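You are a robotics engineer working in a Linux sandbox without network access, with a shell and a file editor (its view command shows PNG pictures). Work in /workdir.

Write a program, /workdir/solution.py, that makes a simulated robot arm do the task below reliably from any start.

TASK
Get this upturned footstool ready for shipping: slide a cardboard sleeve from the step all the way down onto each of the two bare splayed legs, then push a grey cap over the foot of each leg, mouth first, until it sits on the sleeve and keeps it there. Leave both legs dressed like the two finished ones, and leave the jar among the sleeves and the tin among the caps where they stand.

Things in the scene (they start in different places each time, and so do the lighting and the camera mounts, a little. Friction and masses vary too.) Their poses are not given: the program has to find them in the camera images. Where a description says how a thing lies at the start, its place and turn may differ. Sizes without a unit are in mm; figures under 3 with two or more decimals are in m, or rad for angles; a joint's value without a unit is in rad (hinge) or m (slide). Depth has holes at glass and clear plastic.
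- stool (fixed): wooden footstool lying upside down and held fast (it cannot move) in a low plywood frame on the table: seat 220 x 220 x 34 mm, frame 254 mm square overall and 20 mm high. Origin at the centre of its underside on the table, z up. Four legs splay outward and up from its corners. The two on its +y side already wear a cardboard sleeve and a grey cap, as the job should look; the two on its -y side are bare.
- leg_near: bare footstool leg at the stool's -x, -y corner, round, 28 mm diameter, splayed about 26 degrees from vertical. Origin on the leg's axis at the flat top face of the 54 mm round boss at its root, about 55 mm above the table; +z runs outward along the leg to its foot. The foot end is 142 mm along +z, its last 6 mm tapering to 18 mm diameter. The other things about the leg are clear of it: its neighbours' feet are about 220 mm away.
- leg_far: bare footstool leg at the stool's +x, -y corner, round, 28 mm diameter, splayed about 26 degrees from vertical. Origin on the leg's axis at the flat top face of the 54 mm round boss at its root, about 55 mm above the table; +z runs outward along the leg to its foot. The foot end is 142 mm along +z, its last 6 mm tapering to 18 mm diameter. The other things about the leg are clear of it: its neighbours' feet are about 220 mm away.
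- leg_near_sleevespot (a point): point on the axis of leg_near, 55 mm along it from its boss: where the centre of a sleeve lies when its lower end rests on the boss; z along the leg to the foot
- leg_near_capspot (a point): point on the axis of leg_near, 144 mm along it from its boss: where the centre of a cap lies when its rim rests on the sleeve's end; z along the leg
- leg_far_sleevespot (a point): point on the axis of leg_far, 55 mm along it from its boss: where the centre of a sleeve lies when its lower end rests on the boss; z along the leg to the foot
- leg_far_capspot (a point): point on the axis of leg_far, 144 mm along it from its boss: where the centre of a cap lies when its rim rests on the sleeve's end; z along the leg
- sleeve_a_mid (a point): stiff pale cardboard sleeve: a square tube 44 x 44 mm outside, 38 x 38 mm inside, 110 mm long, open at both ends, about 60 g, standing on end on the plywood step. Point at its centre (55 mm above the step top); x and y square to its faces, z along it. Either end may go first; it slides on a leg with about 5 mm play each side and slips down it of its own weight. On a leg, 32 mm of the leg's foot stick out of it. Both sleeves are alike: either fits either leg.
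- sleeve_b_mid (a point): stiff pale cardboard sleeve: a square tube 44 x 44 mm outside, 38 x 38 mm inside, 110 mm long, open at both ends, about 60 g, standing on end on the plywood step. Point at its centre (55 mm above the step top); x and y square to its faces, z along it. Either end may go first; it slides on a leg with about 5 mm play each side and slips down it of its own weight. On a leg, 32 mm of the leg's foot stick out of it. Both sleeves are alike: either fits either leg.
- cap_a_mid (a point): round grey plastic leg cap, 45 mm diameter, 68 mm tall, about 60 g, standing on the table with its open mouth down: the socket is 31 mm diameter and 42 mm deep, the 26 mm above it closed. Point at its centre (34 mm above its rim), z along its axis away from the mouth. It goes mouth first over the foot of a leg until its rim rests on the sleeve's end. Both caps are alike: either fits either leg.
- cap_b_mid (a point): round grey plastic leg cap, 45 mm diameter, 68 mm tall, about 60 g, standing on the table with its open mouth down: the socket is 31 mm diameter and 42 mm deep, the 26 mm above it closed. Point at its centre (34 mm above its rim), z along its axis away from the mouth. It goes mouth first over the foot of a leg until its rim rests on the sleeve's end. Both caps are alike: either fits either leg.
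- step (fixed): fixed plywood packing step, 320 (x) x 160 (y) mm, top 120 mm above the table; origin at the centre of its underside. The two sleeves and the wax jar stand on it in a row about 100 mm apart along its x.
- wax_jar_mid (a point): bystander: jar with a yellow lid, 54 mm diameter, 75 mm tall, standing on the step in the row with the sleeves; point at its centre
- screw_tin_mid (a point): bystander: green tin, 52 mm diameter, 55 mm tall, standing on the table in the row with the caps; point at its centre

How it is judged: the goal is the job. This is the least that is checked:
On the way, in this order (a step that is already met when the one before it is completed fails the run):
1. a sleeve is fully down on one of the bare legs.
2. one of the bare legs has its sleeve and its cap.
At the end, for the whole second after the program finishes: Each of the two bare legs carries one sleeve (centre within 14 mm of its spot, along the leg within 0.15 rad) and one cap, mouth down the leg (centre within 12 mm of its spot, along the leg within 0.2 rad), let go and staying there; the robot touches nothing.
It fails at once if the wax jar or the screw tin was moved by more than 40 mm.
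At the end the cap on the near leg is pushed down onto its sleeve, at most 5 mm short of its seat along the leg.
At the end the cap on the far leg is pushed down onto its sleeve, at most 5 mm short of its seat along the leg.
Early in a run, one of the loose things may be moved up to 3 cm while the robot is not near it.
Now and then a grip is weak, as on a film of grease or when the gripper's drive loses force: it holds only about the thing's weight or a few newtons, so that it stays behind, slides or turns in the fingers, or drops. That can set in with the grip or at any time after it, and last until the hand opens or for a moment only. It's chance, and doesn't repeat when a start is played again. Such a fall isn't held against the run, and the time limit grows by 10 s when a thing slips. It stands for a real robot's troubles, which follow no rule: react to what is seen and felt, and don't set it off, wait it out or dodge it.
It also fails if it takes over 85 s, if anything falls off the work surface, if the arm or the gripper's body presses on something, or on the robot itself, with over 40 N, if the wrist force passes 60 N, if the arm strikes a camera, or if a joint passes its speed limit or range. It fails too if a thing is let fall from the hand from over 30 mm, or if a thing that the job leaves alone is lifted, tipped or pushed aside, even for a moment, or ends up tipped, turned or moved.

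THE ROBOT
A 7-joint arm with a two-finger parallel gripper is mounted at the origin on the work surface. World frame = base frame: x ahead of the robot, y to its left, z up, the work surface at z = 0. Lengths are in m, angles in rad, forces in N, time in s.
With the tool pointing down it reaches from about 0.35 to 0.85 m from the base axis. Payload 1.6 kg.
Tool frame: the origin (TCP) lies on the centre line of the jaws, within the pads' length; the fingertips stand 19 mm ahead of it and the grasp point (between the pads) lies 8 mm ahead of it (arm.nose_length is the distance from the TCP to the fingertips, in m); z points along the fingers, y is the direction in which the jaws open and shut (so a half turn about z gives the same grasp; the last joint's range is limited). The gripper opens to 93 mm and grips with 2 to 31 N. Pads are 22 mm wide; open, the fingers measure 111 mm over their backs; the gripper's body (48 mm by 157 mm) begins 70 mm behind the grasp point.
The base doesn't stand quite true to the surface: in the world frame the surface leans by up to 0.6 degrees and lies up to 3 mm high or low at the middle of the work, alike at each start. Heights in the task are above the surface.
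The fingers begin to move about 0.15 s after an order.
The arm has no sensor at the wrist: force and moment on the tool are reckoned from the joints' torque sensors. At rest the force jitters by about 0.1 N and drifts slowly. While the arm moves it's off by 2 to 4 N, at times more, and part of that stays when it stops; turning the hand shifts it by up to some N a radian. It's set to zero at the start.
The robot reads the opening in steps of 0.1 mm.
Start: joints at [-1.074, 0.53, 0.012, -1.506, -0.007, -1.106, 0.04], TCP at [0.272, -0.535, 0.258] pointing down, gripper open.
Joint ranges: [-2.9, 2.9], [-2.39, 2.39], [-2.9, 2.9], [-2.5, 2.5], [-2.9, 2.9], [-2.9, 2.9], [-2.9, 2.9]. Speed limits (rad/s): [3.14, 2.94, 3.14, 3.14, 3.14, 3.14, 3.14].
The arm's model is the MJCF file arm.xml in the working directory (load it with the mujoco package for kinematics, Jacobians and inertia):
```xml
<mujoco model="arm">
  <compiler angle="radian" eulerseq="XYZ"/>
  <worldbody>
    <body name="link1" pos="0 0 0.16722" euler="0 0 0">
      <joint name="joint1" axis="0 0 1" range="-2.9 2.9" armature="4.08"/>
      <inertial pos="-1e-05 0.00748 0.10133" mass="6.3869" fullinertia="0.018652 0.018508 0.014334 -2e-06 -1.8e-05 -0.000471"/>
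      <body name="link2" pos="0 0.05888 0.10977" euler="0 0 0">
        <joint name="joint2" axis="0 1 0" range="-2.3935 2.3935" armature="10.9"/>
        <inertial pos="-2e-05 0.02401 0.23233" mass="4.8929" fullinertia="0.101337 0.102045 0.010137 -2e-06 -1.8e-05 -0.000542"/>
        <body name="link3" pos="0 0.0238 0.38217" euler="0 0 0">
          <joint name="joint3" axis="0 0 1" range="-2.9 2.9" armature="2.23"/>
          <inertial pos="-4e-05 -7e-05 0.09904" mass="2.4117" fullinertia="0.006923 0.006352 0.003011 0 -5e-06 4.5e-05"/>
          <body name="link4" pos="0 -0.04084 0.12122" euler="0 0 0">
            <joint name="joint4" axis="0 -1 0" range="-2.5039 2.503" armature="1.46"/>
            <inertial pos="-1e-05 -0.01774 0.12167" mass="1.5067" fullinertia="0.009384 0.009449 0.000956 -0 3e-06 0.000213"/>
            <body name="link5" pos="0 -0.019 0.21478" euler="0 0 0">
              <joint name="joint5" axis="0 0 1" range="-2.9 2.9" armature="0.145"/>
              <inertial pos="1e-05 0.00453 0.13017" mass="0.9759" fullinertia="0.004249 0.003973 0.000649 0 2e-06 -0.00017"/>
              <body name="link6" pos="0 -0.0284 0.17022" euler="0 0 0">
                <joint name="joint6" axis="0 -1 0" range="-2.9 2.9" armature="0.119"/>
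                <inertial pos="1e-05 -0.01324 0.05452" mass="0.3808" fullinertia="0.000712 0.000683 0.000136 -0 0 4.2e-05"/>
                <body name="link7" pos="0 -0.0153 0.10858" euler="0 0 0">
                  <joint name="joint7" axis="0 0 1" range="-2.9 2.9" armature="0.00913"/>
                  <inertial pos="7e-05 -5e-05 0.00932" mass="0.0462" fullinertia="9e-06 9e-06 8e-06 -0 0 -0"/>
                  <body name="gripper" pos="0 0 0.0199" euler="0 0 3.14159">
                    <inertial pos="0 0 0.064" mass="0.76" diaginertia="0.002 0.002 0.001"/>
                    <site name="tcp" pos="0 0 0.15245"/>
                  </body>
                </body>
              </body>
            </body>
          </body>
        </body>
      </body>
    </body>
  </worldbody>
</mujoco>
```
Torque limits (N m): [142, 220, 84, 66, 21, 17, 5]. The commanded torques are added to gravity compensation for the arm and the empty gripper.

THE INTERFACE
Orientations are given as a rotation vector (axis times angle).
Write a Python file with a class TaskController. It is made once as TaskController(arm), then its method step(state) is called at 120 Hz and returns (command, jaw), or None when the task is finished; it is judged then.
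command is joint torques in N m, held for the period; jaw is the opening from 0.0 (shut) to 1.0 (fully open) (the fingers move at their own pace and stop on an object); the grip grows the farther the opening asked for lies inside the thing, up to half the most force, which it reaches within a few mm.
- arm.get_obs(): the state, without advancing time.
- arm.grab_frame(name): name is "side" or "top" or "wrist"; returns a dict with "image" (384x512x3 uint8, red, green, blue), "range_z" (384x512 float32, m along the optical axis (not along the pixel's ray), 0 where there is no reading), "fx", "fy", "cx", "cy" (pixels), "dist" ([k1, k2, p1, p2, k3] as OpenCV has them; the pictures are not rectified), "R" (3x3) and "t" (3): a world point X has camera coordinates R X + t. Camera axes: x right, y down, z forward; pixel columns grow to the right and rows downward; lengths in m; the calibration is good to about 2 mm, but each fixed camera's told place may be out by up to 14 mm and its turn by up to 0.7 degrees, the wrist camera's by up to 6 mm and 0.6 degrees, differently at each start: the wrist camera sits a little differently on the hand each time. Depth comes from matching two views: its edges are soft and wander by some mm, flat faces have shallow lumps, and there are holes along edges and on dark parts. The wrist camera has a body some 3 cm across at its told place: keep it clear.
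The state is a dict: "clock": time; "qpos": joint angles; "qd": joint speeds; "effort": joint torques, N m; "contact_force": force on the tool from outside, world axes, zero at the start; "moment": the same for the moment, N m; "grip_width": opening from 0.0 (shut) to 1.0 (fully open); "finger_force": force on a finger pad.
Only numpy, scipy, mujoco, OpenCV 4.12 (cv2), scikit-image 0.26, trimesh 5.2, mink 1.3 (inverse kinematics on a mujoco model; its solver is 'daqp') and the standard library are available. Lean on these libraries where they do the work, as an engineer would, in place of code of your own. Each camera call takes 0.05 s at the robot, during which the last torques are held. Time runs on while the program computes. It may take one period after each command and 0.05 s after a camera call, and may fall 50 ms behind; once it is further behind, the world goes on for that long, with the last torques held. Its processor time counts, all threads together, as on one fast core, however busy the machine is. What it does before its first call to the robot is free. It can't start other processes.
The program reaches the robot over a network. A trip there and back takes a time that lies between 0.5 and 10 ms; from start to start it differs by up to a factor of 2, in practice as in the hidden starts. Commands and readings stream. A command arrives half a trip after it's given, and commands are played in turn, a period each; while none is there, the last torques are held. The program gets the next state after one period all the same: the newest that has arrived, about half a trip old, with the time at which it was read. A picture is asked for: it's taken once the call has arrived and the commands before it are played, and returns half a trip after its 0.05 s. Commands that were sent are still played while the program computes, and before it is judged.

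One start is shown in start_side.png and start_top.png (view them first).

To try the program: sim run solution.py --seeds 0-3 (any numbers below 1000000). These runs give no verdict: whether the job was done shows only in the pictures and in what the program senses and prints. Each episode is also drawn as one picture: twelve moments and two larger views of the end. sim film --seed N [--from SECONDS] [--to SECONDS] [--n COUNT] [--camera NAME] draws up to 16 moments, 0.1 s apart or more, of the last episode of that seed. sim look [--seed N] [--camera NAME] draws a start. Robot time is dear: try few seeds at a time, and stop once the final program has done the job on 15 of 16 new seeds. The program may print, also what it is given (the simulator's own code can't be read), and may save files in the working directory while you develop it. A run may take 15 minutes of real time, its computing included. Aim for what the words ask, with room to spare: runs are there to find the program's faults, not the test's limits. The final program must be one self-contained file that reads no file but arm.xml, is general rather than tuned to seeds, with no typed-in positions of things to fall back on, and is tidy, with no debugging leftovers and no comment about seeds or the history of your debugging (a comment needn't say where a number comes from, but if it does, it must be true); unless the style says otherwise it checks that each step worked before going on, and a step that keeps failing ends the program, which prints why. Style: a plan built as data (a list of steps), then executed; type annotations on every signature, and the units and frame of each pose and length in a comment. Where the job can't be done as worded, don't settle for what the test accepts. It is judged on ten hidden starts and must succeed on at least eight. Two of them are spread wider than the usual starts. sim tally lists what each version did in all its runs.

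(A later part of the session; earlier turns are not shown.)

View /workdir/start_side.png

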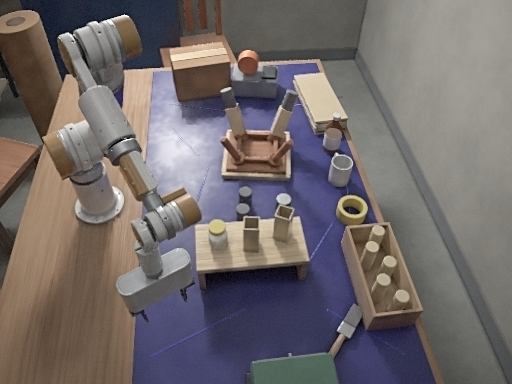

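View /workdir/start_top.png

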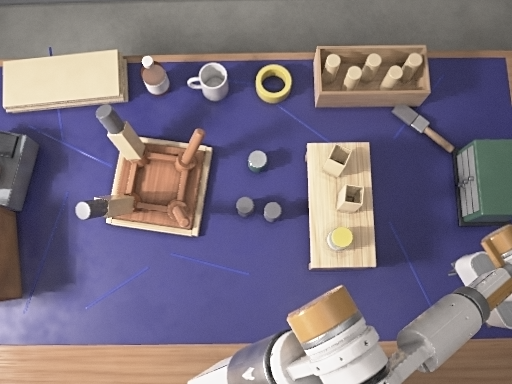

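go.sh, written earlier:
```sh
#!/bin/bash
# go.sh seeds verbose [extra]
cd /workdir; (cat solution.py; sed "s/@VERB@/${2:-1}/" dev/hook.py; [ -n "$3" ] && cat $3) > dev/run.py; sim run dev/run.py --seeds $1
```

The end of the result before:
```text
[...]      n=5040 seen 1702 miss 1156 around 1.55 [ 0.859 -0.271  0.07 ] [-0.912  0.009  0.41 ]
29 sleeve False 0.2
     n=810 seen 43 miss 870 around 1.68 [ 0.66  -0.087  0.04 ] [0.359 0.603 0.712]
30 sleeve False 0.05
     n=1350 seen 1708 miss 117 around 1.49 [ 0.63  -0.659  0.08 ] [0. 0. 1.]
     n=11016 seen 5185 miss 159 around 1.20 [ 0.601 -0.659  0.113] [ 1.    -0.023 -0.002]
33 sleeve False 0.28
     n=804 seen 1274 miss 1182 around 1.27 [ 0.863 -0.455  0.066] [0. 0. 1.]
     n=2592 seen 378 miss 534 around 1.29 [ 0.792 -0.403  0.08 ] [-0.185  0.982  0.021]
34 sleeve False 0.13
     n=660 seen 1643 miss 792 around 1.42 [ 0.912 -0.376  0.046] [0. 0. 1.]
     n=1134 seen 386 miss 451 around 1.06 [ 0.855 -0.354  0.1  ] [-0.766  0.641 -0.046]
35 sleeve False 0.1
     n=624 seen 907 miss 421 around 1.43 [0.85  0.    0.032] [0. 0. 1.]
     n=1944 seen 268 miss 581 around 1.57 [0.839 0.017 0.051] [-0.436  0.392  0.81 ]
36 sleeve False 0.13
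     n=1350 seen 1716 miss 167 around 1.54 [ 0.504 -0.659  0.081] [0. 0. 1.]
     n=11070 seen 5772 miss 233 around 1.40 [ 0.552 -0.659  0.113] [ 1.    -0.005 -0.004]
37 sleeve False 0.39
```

```bash
cd /workdir; rm data/run_*; (cat dev/drop.py; echo "KIND='sleeve';WHEN=(.5,2.3);LAST=.6;JAW=.047") > dev/x.py;  dev/go.sh 5,7 1 dev/x.py | grep -v "> \(survey\|measure\|slide\|check\)\|cal \[\|hold slide 0\|n=1904\|n=1 " | cut -c1-150;  (cat dev/drop.py; echo "KIND='cap';WHEN=(.4,2.3);LAST=.6;JAW=.047") > dev/x.py;  dev/go.sh 8-11 1 dev/x.py | grep -v "> \(survey\|measure\|slide\|check\)\|cal \[\|hold slide 0\|n=1904\|n=1 \|> .*sleeve\|match.*sleeve" | cut -c1-150
```

```text
seed 5: ran (78.29 s, 1.88 s of it while the program computed)
  peaks (forces smoothed over 0.04 s; joint_speed as a share of its limit): {'wrist_N': 6.28, 'joint_speed': 0.7}
  printed:
      6.3 s  legs [0.4791 0.1356 0.1817] [0.7067 0.1184 0.1811] d 0.2282 splay [0.451  0.4537] ang 0.6389
      6.5 s  > find the sleeve for the far leg
          match f5 sleeve n=1020 seen 1911 miss 11 [ 0.6432 -0.3028  0.1746] [0. 0. 1.]
          grasp tilt 20 yaw 109 roll -0 at [ 0.6423 -0.3002  0.2151]
      8.1 s  > pick the sleeve for the far leg
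     11.1 s  > carry the sleeve for the far leg
     13.4 s  INJECT at [0.736  0.0859 0.3166]
     18.3 s  carry the sleeve for the far leg: the sleeve cannot be made out in the fingers
     18.3 s  > find the sleeve for the far leg
          match f10 sleeve n=18 seen 1685 miss 5010 [ 0.5843 -0.3243  0.1749] [0. 0. 1.]
          match f11 sleeve n=990 seen 2337 miss 0 [ 0.5424 -0.3189  0.1753] [0. 0. 1.]
          grasp tilt 20 yaw 74 roll -0 at [ 0.5432 -0.3163  0.2158]
     20.5 s  > pick the sleeve for the far leg
     23.1 s  > carry the sleeve for the far leg
          hold slide 2.6 turn 0.002 w 43.8 ff 15.5 [-0.1518  0.     35.6672]
          hold slide 3.1 turn 0.434 w 43.8 ff 15.5 [-2.935   0.     34.2569]
     27.5 s  slide on the sleeve for the far leg: it did not go over the foot
     27.5 s  > carry the sleeve for the far leg
          hold slide 3.4 turn 0.044 w 43.8 ff 15.5 [-3.2927  0.     37.6687]
     29.1 s  the sleeve slid 3 mm and turned 0.04 rad
          hold slide 1.6 turn 0.434 w 43.8 ff 15.5 [-4.8427  0.     37.434 ]
     31.2 s  slide on the sleeve for the far leg: it did not go over the foot
     31.2 s  > carry the sleeve for the far leg
          hold slide 2.0 turn 0.008 w 43.8 ff 15.5 [-4.8098  0.     39.3897]
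          hold slide 2.6 turn 0.001 w 43.8 ff 15.5 [-4.8668  0.     36.8335]
          match f21 sleeve n=1944 seen 2042 miss 45 [0.6861 0.1455 0.1004] [ 0.275 -0.347  0.897]
     38.8 s  the sleeve is on the far leg, -0.4 mm from its seat and 0.03 rad off the leg's axis
     38.8 s  > find the sleeve for the near leg
          match f22 sleeve n=876 seen 479 miss 379 [ 0.4317 -0.2927  0.1417] [0. 0. 1.]
          match f22 sleeve n=3294 seen 375 miss 203 [ 0.4298 -0.2925  0.1416] [0.002 0.012 1.   ]
     40.6 s  find the sleeve for the near leg: no sleeve is to be seen
     40.8 s  > find the sleeve for the near leg
          match f24 sleeve n=1008 seen 1439 miss 1237 [0.8454 0.0716 0.0312] [0. 0. 1.]
          match f24 sleeve n=3348 seen 0 miss 99 [0.8715 0.1676 0.1338] [-0.604  0.22   0.766]
          match f25 sleeve n=4392 seen 3738 miss 31 [0.68   0.0065 0.022 ] [ 0.638  0.77  -0.008]
          grasp tilt 75 yaw 50 roll 0 at [0.6788 0.005  0.0297]
     46.5 s  > pick the sleeve for the near leg
     49.8 s  > carry the sleeve for the near leg
          hold slide 3.9 turn 0.003 w 44.0 ff 15.4 [ 0.4287 -0.      4.2763]
          match f30 sleeve n=1944 seen 0 miss 0 [0.5047 0.1572 0.1013] [-0.333 -0.281  0.9  ]
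     56.9 s  check the sleeve for the near leg: it is not on the leg
     56.9 s  > find the sleeve for the near leg
          match f32 sleeve n=972 seen 1391 miss 1317 [0.8455 0.0727 0.0307] [0. 0. 1.]
          match f32 sleeve n=3186 seen 0 miss 111 [0.866  0.1672 0.1349] [-0.604  0.22   0.766]
          match f33 sleeve n=288 seen 908 miss 502 [ 0.6473 -0.0923  0.013 ] [0. 0. 1.]
          match f33 sleeve n=2376 seen 113 miss 423 [ 0.6398 -0.0814  0.0332] [0.176 0.201 0.964]
          match f34 sleeve n=870 seen 508 miss 295 [ 0.4454 -0.2964  0.1415] [0. 0. 1.]
          match f34 sleeve n=3456 seen 377 miss 97 [ 0.4312 -0.2939  0.1415] [-0.005  0.004  1.   ]
     64.9 s  find the sleeve for the near leg: no sleeve is to be seen
     65.1 s  > find the sleeve for the near leg
          match f36 sleeve n=270 seen 791 miss 632 [ 0.6478 -0.0916  0.0131] [0. 0. 1.]
          match f36 sleeve n=2700 seen 588 miss 845 [ 0.6446 -0.0877  0.0116] [ 0.1   -0.065  0.993]
          match f37 sleeve n=876 seen 501 miss 411 [ 0.4465 -0.2966  0.1417] [0. 0. 1.]
          match f37 sleeve n=3294 seen 394 miss 219 [ 0.4303 -0.2914  0.1416] [0.007 0.011 1.   ]
     69.8 s  find the sleeve for the near leg: no sleeve is to be seen
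     70.0 s  > find the sleeve for the near leg
          match f39 sleeve n=1032 seen 1175 miss 1366 [0.8457 0.072  0.031 ] [0. 0. 1.]
          match f39 sleeve n=3168 seen 0 miss 75 [0.8694 0.1574 0.1344] [-0.604  0.22   0.766]
          match f40 sleeve n=324 seen 597 miss 439 [ 0.6409 -0.0849  0.0129] [0. 0. 1.]
          match f40 sleeve n=2808 seen 271 miss 463 [ 0.62   -0.0851  0.0277] [0.539 0.259 0.801]
          match f41 sleeve n=876 seen 454 miss 110 [ 0.4359 -0.2899  0.1416] [0. 0. 1.]
          match f41 sleeve n=3294 seen 366 miss 162 [ 0.4292 -0.2927  0.1417] [0.011 0.002 1.   ]
     76.6 s  find the sleeve for the near leg: no sleeve is to be seen
     76.6 s  giving up: 'find the sleeve for the near leg' keeps failing
    /workdir/data/run_601_24717_14662.pkl
seed 7: ran (69.77 s, 0.62 s of it while the program computed)
  peaks (forces smoothed over 0.04 s; joint_speed as a share of its limit): {'wrist_N': 12.62, 'joint_speed': 0.7}
  printed:
      6.3 s  legs [0.4579 0.1402 0.182 ] [0.6861 0.1176 0.1814] d 0.2293 splay [0.4475 0.4517] ang 0.6311
      6.5 s  > find the sleeve for the far leg
          match f5 sleeve n=1002 seen 2354 miss 3 [ 0.4244 -0.3285  0.1759] [0. 0. 1.]
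          grasp tilt 20 yaw 74 roll -25 at [ 0.4252 -0.3258  0.2164]
      8.2 s  > pick the sleeve for the far leg
     10.8 s  > carry the sleeve for the far leg
     12.0 s  INJECT at [ 0.4506 -0.289   0.3558]
     14.7 s  carry the sleeve for the far leg: the sleeve has left the fingers
          match f9 sleeve n=1944 seen 632 miss 807 [0.66   0.1401 0.0987] [ 0.285 -0.353  0.891]
     15.8 s  check the sleeve for the far leg: it is not on the leg
     15.8 s  > find the sleeve for the far leg
          match f11 sleeve n=588 seen 867 miss 611 [ 0.6095 -0.1317  0.0129] [0. 0. 1.]
          match f11 sleeve n=3006 seen 111 miss 1231 [ 0.6823 -0.125   0.0185] [-0.07  -0.014  0.997]
          match f12 sleeve n=4230 seen 5260 miss 22 [ 0.456  -0.0212  0.022 ] [-0.314  0.949 -0.011]
          grasp tilt 62 yaw 108 roll -0 at [ 0.4675 -0.056   0.0294]
     22.2 s  > pick the sleeve for the far leg
          hold slide 1.7 turn 0.005 w 44.0 ff 15.4 [-0.0086 -0.     31.2984]
     26.2 s  > carry the sleeve for the far leg
          hold slide 2.8 turn 0.000 w 44.0 ff 15.4 [-0.0223 -0.     28.5447]
          hold slide 3.5 turn 0.000 w 44.0 ff 15.4 [-0.0248 -0.     32.035 ]
          match f17 sleeve n=1944 seen 1704 miss 16 [0.6637 0.1441 0.1009] [ 0.228 -0.373  0.899]
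     33.2 s  the sleeve is on the far leg, -0.6 mm from its seat and 0.06 rad off the leg's axis
     33.3 s  > find the sleeve for the near leg
          match f18 sleeve n=1032 seen 1808 miss 0 [ 0.615  -0.3407  0.1754] [0. 0. 1.]
          grasp tilt 20 yaw 89 roll 45 at [ 0.6151 -0.338   0.2159]
     35.0 s  > pick the sleeve for the near leg
     37.9 s  > carry the sleeve for the near leg
          match f23 sleeve n=1944 seen 2237 miss 5 [0.4839 0.1603 0.1007] [-0.357 -0.273  0.893]
     45.5 s  the sleeve is on the near leg, -0.5 mm from its seat and 0.02 rad off the leg's axis
     45.5 s  > find the cap for the far leg
          match f24 cap n=151 seen 1720 miss 23 [ 0.6045 -0.1258  0.0339] [0. 0. 1.]
          grasp tilt 20 yaw 90 roll -45 at [ 0.6045 -0.1231  0.0534]
     47.1 s  > pick the cap for the far leg
     50.3 s  > carry the cap for the far leg
          match f29 cap n=8 seen 1837 miss 0 [0.6869 0.1156 0.1824] [ 0.28  -0.344  0.896]
     56.2 s  the cap is on the far leg, -0.2 mm from its seat and 0.01 rad off the leg's axis
     56.2 s  > find the cap for the near leg
          match f30 cap n=144 seen 1945 miss 46 [ 0.4773 -0.1339  0.0217] [0. 0. 1.]
          match f30 cap n=4140 seen 1892 miss 30 [ 0.4783 -0.1351  0.0218] [ 0.027 -0.011  1.   ]
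          match f31 cap n=126 seen 1826 miss 5 [ 0.6841 -0.1301  0.0341] [0. 0. 1.]
          grasp tilt 20 yaw 94 roll 45 at [ 0.6839 -0.1274  0.0536]
     59.4 s  > pick the cap for the near leg
     62.7 s  > carry the cap for the near leg
          match f36 cap n=8 seen 2027 miss 0 [0.4565 0.1385 0.1828] [-0.354 -0.305  0.884]
     68.3 s  the cap is on the near leg, -0.2 mm from its seat and 0.04 rad off the leg's axis
     68.4 s  both legs are dressed
    /workdir/data/run_583_24718_14664.pkl
seed 5 drawn, picture: /workdir/pics/film_23_5.png
seed 7 drawn, picture: /workdir/pics/film_23_7.png
2 run
seed 8: stopped at 85.00 s: out of time (85.0 s, 2.03 s of it while the program computed)
  peaks (forces smoothed over 0.04 s; joint_speed as a share of its limit): {'wrist_N': 11.56, 'joint_speed': 0.7}
  printed:
      6.2 s  legs [0.4314 0.0573 0.1825] [0.6584 0.0816 0.1816] d 0.2283 splay [0.4482 0.4578] ang 0.6366
          grasp tilt 20 yaw 79 roll -45 at [ 0.5226 -0.3183  0.216 ]
     18.2 s  the sleeve is on the far leg, -0.3 mm from its seat and 0.04 rad off the leg's axis
          grasp tilt 20 yaw 70 roll 45 at [ 0.4199 -0.3119  0.216 ]
     30.4 s  the sleeve is on the near leg, -0.4 mm from its seat and 0.01 rad off the leg's axis
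     30.4 s  > find the cap for the far leg
          match f17 cap n=129 seen 1588 miss 10 [ 0.573  -0.1137  0.0346] [0. 0. 1.]
          grasp tilt 20 yaw 92 roll -45 at [ 0.5729 -0.111   0.0541]
     31.8 s  > pick the cap for the far leg
     35.1 s  > carry the cap for the far leg
     36.4 s  INJECT at [ 0.6212 -0.0319  0.3162]
     37.6 s  carry the cap for the far leg: the cap has left the fingers
          match f21 cap n=8 seen 573 miss 1582 [0.6524 0.0762 0.1645] [ 0.123 -0.483  0.867]
     38.6 s  check the cap for the far leg: it is not on the leg
     38.7 s  > find the cap for the far leg
          match f23 cap n=126 seen 1644 miss 10 [ 0.6473 -0.1221  0.0345] [0. 0. 1.]
          grasp tilt 20 yaw 96 roll -45 at [ 0.647  -0.1194  0.054 ]
     43.7 s  > pick the cap for the far leg
     47.0 s  > carry the cap for the far leg
          match f28 cap n=8 seen 1983 miss 10 [0.6604 0.0792 0.1819] [ 0.398 -0.319  0.86 ]
     52.2 s  the cap is on the far leg, -0.4 mm from its seat and 0.08 rad off the leg's axis
     52.3 s  > find the cap for the near leg
          match f29 cap n=1404 seen 770 miss 4 [0.6265 0.0033 0.0218] [-0.97   0.241 -0.022]
          match f30 cap n=142 seen 1873 miss 5 [ 0.4135 -0.1202  0.0225] [0. 0. 1.]
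          match f30 cap n=4014 seen 1889 miss 41 [ 0.4134 -0.1183  0.0225] [ 0.026 -0.015  1.   ]
          match f31 cap n=178 seen 754 miss 721 [ 0.8287 -0.0511  0.0525] [0. 0. 1.]
          match f31 cap n=4752 seen 347 miss 1110 [ 0.8137 -0.0449  0.0414] [ 0.496 -0.205  0.844]
          match f32 cap n=3888 seen 937 miss 1440 [ 0.8621 -0.1158  0.023 ] [ 0.858 -0.514  0.011]
          match f33 cap n=4158 seen 794 miss 1432 [ 0.8772 -0.1318  0.0229] [ 0.431 -0.902 -0.   ]
          match f34 cap n=42 seen 634 miss 2468 [ 0.8661 -0.2348  0.0653] [0. 0. 1.]
          match f34 cap n=4104 seen 808 miss 1461 [ 0.8496 -0.1903  0.0233] [1.    0.012 0.013]
     59.2 s  find the cap for the near leg: no cap is to be seen
     59.4 s  > find the cap for the near leg
          match f36 cap n=1584 seen 723 miss 14 [0.6267 0.0023 0.0216] [ 0.97  -0.24   0.041]
          match f37 cap n=135 seen 1867 miss 81 [ 0.413  -0.1174  0.0225] [0. 0. 1.]
          match f37 cap n=4068 seen 1880 miss 45 [ 0.4134 -0.1176  0.0225] [-0.013 -0.033  0.999]
          match f38 cap n=180 seen 761 miss 694 [ 0.8315 -0.0507  0.0524] [0. 0. 1.]
          match f38 cap n=4968 seen 241 miss 709 [0.8222 0.0332 0.0489] [0.105 0.443 0.89 ]
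          match f39 cap n=4266 seen 774 miss 1403 [ 0.8484 -0.1943  0.0235] [-0.99  -0.136 -0.024]
          match f40 cap n=15 seen 134 miss 1223 [ 0.6518 -0.3343  0.1165] [0. 0. 1.]
          match f41 cap n=163 seen 977 miss 1010 [ 0.8236 -0.2701  0.066 ] [0. 0. 1.]
          match f41 cap n=3816 seen 412 miss 1320 [ 0.8409 -0.2571  0.0657] [0.426 0.398 0.812]
     73.5 s  find the cap for the near leg: no cap is to be seen
     73.7 s  > find the cap for the near leg
          match f43 cap n=1530 seen 841 miss 16 [0.6273 0.0036 0.0209] [-0.967  0.251 -0.044]
          match f44 cap n=3114 seen 2326 miss 32 [0.6267 0.0033 0.0219] [ 0.968 -0.25   0.026]
     80.5 s  find the cap for the near leg: there is no room to take the cap
     80.6 s  > find the cap for the near leg
          match f45 cap n=142 seen 1952 miss 38 [ 0.4143 -0.1181  0.0224] [0. 0. 1.]
          match f45 cap n=4014 seen 1915 miss 38 [ 0.4142 -0.1178  0.0224] [ 0.012 -0.038  0.999]
    /workdir/data/run_533_29009_14767.pkl
          match f46 cap n=178 seen 562 miss 837 [ 0.8388 -0.046   0.0509] [0. 0. 1.]
          match f46 cap n=5112 seen 159 miss 841 [0.823  0.0402 0.0452] [-0.063  0.515  0.855]
seed 9: ran (29.65 s, 0.14 s of it while the program computed)
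  peaks (forces smoothed over 0.04 s; joint_speed as a share of its limit): {'wrist_N': 7.0, 'joint_speed': 0.7}
  printed:
      6.3 s  legs [0.4333 0.1166 0.1822] [0.6616 0.1395 0.1815] d 0.2294 splay [0.4481 0.4565] ang 0.6365
          grasp tilt 20 yaw 105 roll -25 at [ 0.5129 -0.2715  0.2159]
     20.1 s  check the sleeve for the far leg: it was 6 mm short of its seat
     22.8 s  check the sleeve for the far leg: it was 6 mm short of its seat
     25.5 s  check the sleeve for the far leg: it was 5 mm short of its seat
     28.2 s  check the sleeve for the far leg: it was 4 mm short of its seat
     28.2 s  giving up: 'check the sleeve for the far leg' keeps failing
    /workdir/data/run_536_29010_14695.pkl
seed 10: ran (89.29 s, 1.92 s of it while the program computed)
  peaks (forces smoothed over 0.04 s; joint_speed as a share of its limit): {'wrist_N': 15.98, 'joint_speed': 0.7}
  printed:
      6.2 s  legs [0.4045 0.1274 0.1818] [0.6314 0.0989 0.1814] d 0.2287 splay [0.4529 0.4546] ang 0.6386
          grasp tilt 20 yaw 121 roll -45 at [ 0.4319 -0.3168  0.2161]
     19.1 s  the sleeve is on the far leg, -0.1 mm from its seat and 0.04 rad off the leg's axis
          grasp tilt 20 yaw 87 roll 45 at [ 0.6361 -0.3037  0.2154]
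     31.5 s  the sleeve is on the near leg, -0.4 mm from its seat and 0.01 rad off the leg's axis
     31.6 s  > find the cap for the far leg
          match f17 cap n=155 seen 1929 miss 84 [ 0.5653 -0.0989  0.0212] [0. 0. 1.]
          match f17 cap n=4212 seen 1976 miss 17 [ 0.5653 -0.0984  0.0213] [-0.001 -0.055  0.999]
          match f18 cap n=138 seen 1826 miss 10 [ 0.6365 -0.0492  0.0338] [0. 0. 1.]
          grasp tilt 20 yaw 73 roll -45 at [ 0.6373 -0.0466  0.0534]
     34.0 s  > pick the cap for the far leg
     37.0 s  > carry the cap for the far leg
     38.3 s  INJECT at [0.6452 0.036  0.3172]
     43.0 s  carry the cap for the far leg: the cap cannot be made out in the fingers
     43.0 s  > find the cap for the far leg
          match f23 cap n=18 seen 2165 miss 71 [ 0.5663 -0.099   0.0217] [0. 0. 1.]
          match f23 cap n=1746 seen 2354 miss 9 [ 0.6935 -0.0523  0.0217] [-0.438  0.899  0.003]
          match f24 cap n=3168 seen 2213 miss 44 [ 0.6926 -0.0505  0.0218] [-0.422  0.906  0.004]
          grasp tilt 75 yaw -65 roll -25 at [ 0.6862 -0.0379  0.0296]
     46.6 s  > pick the cap for the far leg
          hold slide 1.6 turn 0.006 w 44.7 ff 15.5 [ 0.2264 -0.     13.6192]
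     49.9 s  > carry the cap for the far leg
          hold slide 3.3 turn 0.002 w 44.7 ff 15.5 [ 0.1485 -0.     10.2842]
     54.3 s  the cap slid 3 mm and turned 0.00 rad
          hold slide 1.0 turn 0.000 w 44.7 ff 15.5 [ 0.1377 -0.     11.2963]
          match f30 cap n=8 seen 0 miss 1458 [0.6362 0.1028 0.1768] [ 0.42  -0.316  0.851]
     57.9 s  check the cap for the far leg: it is not on the leg
     58.0 s  > find the cap for the far leg
          match f32 cap n=152 seen 736 miss 703 [0.6352 0.0923 0.1824] [0. 0. 1.]
          match f32 cap n=4824 seen 2022 miss 6 [0.6328 0.0964 0.1817] [ 0.347 -0.419  0.839]
          match f33 cap n=119 seen 478 miss 504 [0.6319 0.0982 0.1825] [0. 0. 1.]
          match f33 cap n=3024 seen 1161 miss 22 [0.6309 0.096  0.1826] [ 0.331 -0.412  0.849]
          grasp tilt 20 yaw 94 roll -45 at [0.6375 0.0904 0.2003]
     65.0 s  > pick the cap for the far leg
     68.3 s  pick the cap for the far leg: the hand touched something on the way down
     68.3 s  > find the cap for the far leg
          match f35 cap n=161 seen 715 miss 729 [0.6351 0.0918 0.182 ] [0. 0. 1.]
          match f35 cap n=4824 seen 2053 miss 3 [0.6333 0.0961 0.1816] [ 0.338 -0.427  0.839]
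          match f36 cap n=116 seen 434 miss 453 [0.6324 0.0986 0.1825] [0. 0. 1.]
          match f36 cap n=3024 seen 1198 miss 22 [0.6305 0.0965 0.1832] [ 0.344 -0.431  0.835]
          grasp tilt 20 yaw 96 roll -45 at [0.6373 0.0906 0.2007]
     71.5 s  > pick the cap for the far leg
     74.8 s  pick the cap for the far leg: the hand touched something on the way down
     74.8 s  > find the cap for the far leg
          match f38 cap n=160 seen 678 miss 732 [0.6349 0.0915 0.1824] [0. 0. 1.]
          match f38 cap n=5040 seen 2042 miss 3 [0.6333 0.0961 0.1816] [ 0.351 -0.423  0.836]
          match f39 cap n=117 seen 433 miss 444 [0.6322 0.0978 0.1824] [0. 0. 1.]
          match f39 cap n=3024 seen 1148 miss 33 [0.6354 0.0988 0.1822] [ 0.345 -0.426  0.836]
          grasp tilt 20 yaw 94 roll -45 at [0.6424 0.093  0.1997]
     78.0 s  > pick the cap for the far leg
     81.3 s  pick the cap for the far leg: the hand touched something on the way down
     81.3 s  > find the cap for the far leg
          match f41 cap n=164 seen 696 miss 823 [0.6336 0.0944 0.1821] [0. 0. 1.]
          match f41 cap n=4752 seen 2034 miss 6 [0.6332 0.0961 0.1816] [ 0.354 -0.42   0.836]
    /workdir/data/run_532_29011_14768.pkl
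          match f42 cap n=120 seen 443 miss 474 [0.6324 0.098  0.1824] [0. 0. 1.]
          match f42 cap n=3096 seen 1171 miss 39 [0.6302 0.0954 0.1827] [ 0.349 -0.428  0.833]
          grasp tilt 20 yaw 97 roll -45 at [0.6371 0.0895 0.2002]
     84.5 s  > pick the cap for the far leg
     87.8 s  pick the cap for the far leg: the hand touched something on the way down
     87.8 s  giving up: 'pick the cap for the far leg' keeps failing
    /workdir/data/run_532_29011_14774.pkl
seed 11: ran (88.05 s, 1.91 s of it while the program computed)
  peaks (forces smoothed over 0.04 s; joint_speed as a share of its limit): {'wrist_N': 12.47, 'joint_speed': 0.7}
  printed:
      6.1 s  legs [0.4193 0.0677 0.1826] [0.6444 0.0293 0.182 ] d 0.2283 splay [0.4475 0.4541] ang 0.6307
          grasp tilt 20 yaw 105 roll -45 at [ 0.3774 -0.2567  0.2164]
     18.7 s  the sleeve is on the far leg, -0.2 mm from its seat and 0.04 rad off the leg's axis
          grasp tilt 20 yaw 89 roll 45 at [ 0.573  -0.2759  0.2159]
     30.8 s  the sleeve is on the near leg, -0.4 mm from its seat and 0.02 rad off the leg's axis
     30.8 s  > find the cap for the far leg
          match f17 cap n=128 seen 1694 miss 25 [ 0.4321 -0.0856  0.0346] [0. 0. 1.]
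          grasp tilt 20 yaw 65 roll -45 at [ 0.4332 -0.0832  0.0541]
     32.0 s  > pick the cap for the far leg
     35.0 s  > carry the cap for the far leg
     36.0 s  INJECT at [ 0.4485 -0.077   0.3143]
     37.7 s  carry the cap for the far leg: the cap has left the fingers
          match f21 cap n=8 seen 563 miss 1574 [0.6365 0.0276 0.1626] [-0.132 -0.474  0.871]
     38.8 s  check the cap for the far leg: it is not on the leg
     38.8 s  > find the cap for the far leg
          match f23 cap n=44 seen 1821 miss 121 [ 0.6809 -0.1271  0.0216] [0. 0. 1.]
          match f23 cap n=4860 seen 2421 miss 9 [ 0.7063 -0.0727  0.0223] [-0.978 -0.208  0.009]
          match f24 cap n=54 seen 1844 miss 153 [ 0.6786 -0.1257  0.0216] [0. 0. 1.]
          match f24 cap n=4896 seen 2398 miss 85 [ 0.7066 -0.0727  0.0224] [-0.976 -0.215  0.014]
          grasp tilt 88 yaw 13 roll -0 at [ 0.7062 -0.0715  0.0303]
     45.9 s  > pick the cap for the far leg
          hold slide 2.6 turn 0.088 w 43.9 ff 15.5 [2.5164 0.     0.7949]
     49.3 s  > carry the cap for the far leg
          hold slide 1.6 turn 0.001 w 43.9 ff 15.5 [ 2.3924 -0.      2.5368]
          match f29 cap n=8 seen 0 miss 1062 [0.6459 0.0272 0.1874] [ 0.257 -0.356  0.899]
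     55.2 s  check the cap for the far leg: it is not on the leg
     55.3 s  > find the cap for the far leg
          match f31 cap n=161 seen 669 miss 780 [0.6477 0.0224 0.1823] [0. 0. 1.]
          match f31 cap n=4896 seen 2015 miss 3 [0.6458 0.0263 0.1824] [ 0.315 -0.435  0.844]
          match f32 cap n=120 seen 457 miss 560 [0.6478 0.0277 0.1827] [0. 0. 1.]
          match f32 cap n=3024 seen 1179 miss 28 [0.6445 0.0243 0.1819] [ 0.316 -0.432  0.844]
          grasp tilt 20 yaw 97 roll -45 at [0.6507 0.0183 0.1996]
     63.2 s  > pick the cap for the far leg
     66.6 s  pick the cap for the far leg: the hand touched something on the way down
     66.6 s  > find the cap for the far leg
          match f34 cap n=162 seen 682 miss 746 [0.6488 0.0202 0.1832] [0. 0. 1.]
          match f34 cap n=4680 seen 2056 miss 15 [0.6454 0.0264 0.1824] [ 0.309 -0.435  0.846]
          match f35 cap n=120 seen 533 miss 603 [0.6483 0.0216 0.1816] [0. 0. 1.]
          match f35 cap n=3024 seen 1217 miss 27 [0.6437 0.028  0.184 ] [ 0.317 -0.431  0.845]
          grasp tilt 20 yaw 96 roll -45 at [0.65   0.022  0.2017]
     69.9 s  > pick the cap for the far leg
     73.3 s  pick the cap for the far leg: the hand touched something on the way down
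     73.3 s  > find the cap for the far leg
          match f37 cap n=160 seen 729 miss 786 [0.647  0.0229 0.1834] [0. 0. 1.]
          match f37 cap n=4824 seen 2063 miss 6 [0.6457 0.0264 0.1825] [ 0.313 -0.431  0.846]
          match f38 cap n=119 seen 482 miss 551 [0.644  0.0278 0.1832] [0. 0. 1.]
          match f38 cap n=3024 seen 1202 miss 11 [0.6447 0.0237 0.1815] [ 0.319 -0.432  0.844]
          grasp tilt 20 yaw 96 roll -45 at [0.651  0.0177 0.1992]
     76.5 s  > pick the cap for the far leg
     79.9 s  pick the cap for the far leg: the hand touched something on the way down
     79.9 s  > find the cap for the far leg
          match f40 cap n=159 seen 706 miss 790 [0.6464 0.0243 0.1831] [0. 0. 1.]
          match f40 cap n=4680 seen 2001 miss 12 [0.6455 0.0264 0.1825] [ 0.317 -0.431  0.845]
          match f41 cap n=119 seen 429 miss 537 [0.6437 0.0278 0.1831] [0. 0. 1.]
          match f41 cap n=3024 seen 1190 miss 39 [0.6437 0.0236 0.1818] [ 0.315 -0.431  0.846]
          grasp tilt 20 yaw 97 roll -45 at [0.6499 0.0176 0.1995]
     83.2 s  > pick the cap for the far leg
    /workdir/data/run_551_29014_14773.pkl
     86.6 s  pick the cap for the far leg: the hand touched something on the way down
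     86.6 s  giving up: 'pick the cap for the far leg' keeps failing
    /workdir/data/run_551_29014_14777.pkl
seed 8 drawn, picture: /workdir/pics/film_27_8.png
seed 9 drawn, picture: /workdir/pics/film_27_9.png
seed 10 drawn, picture: /workdir/pics/film_27_10.png
seed 11 drawn, picture: /workdir/pics/film_27_11.png
4 run
```

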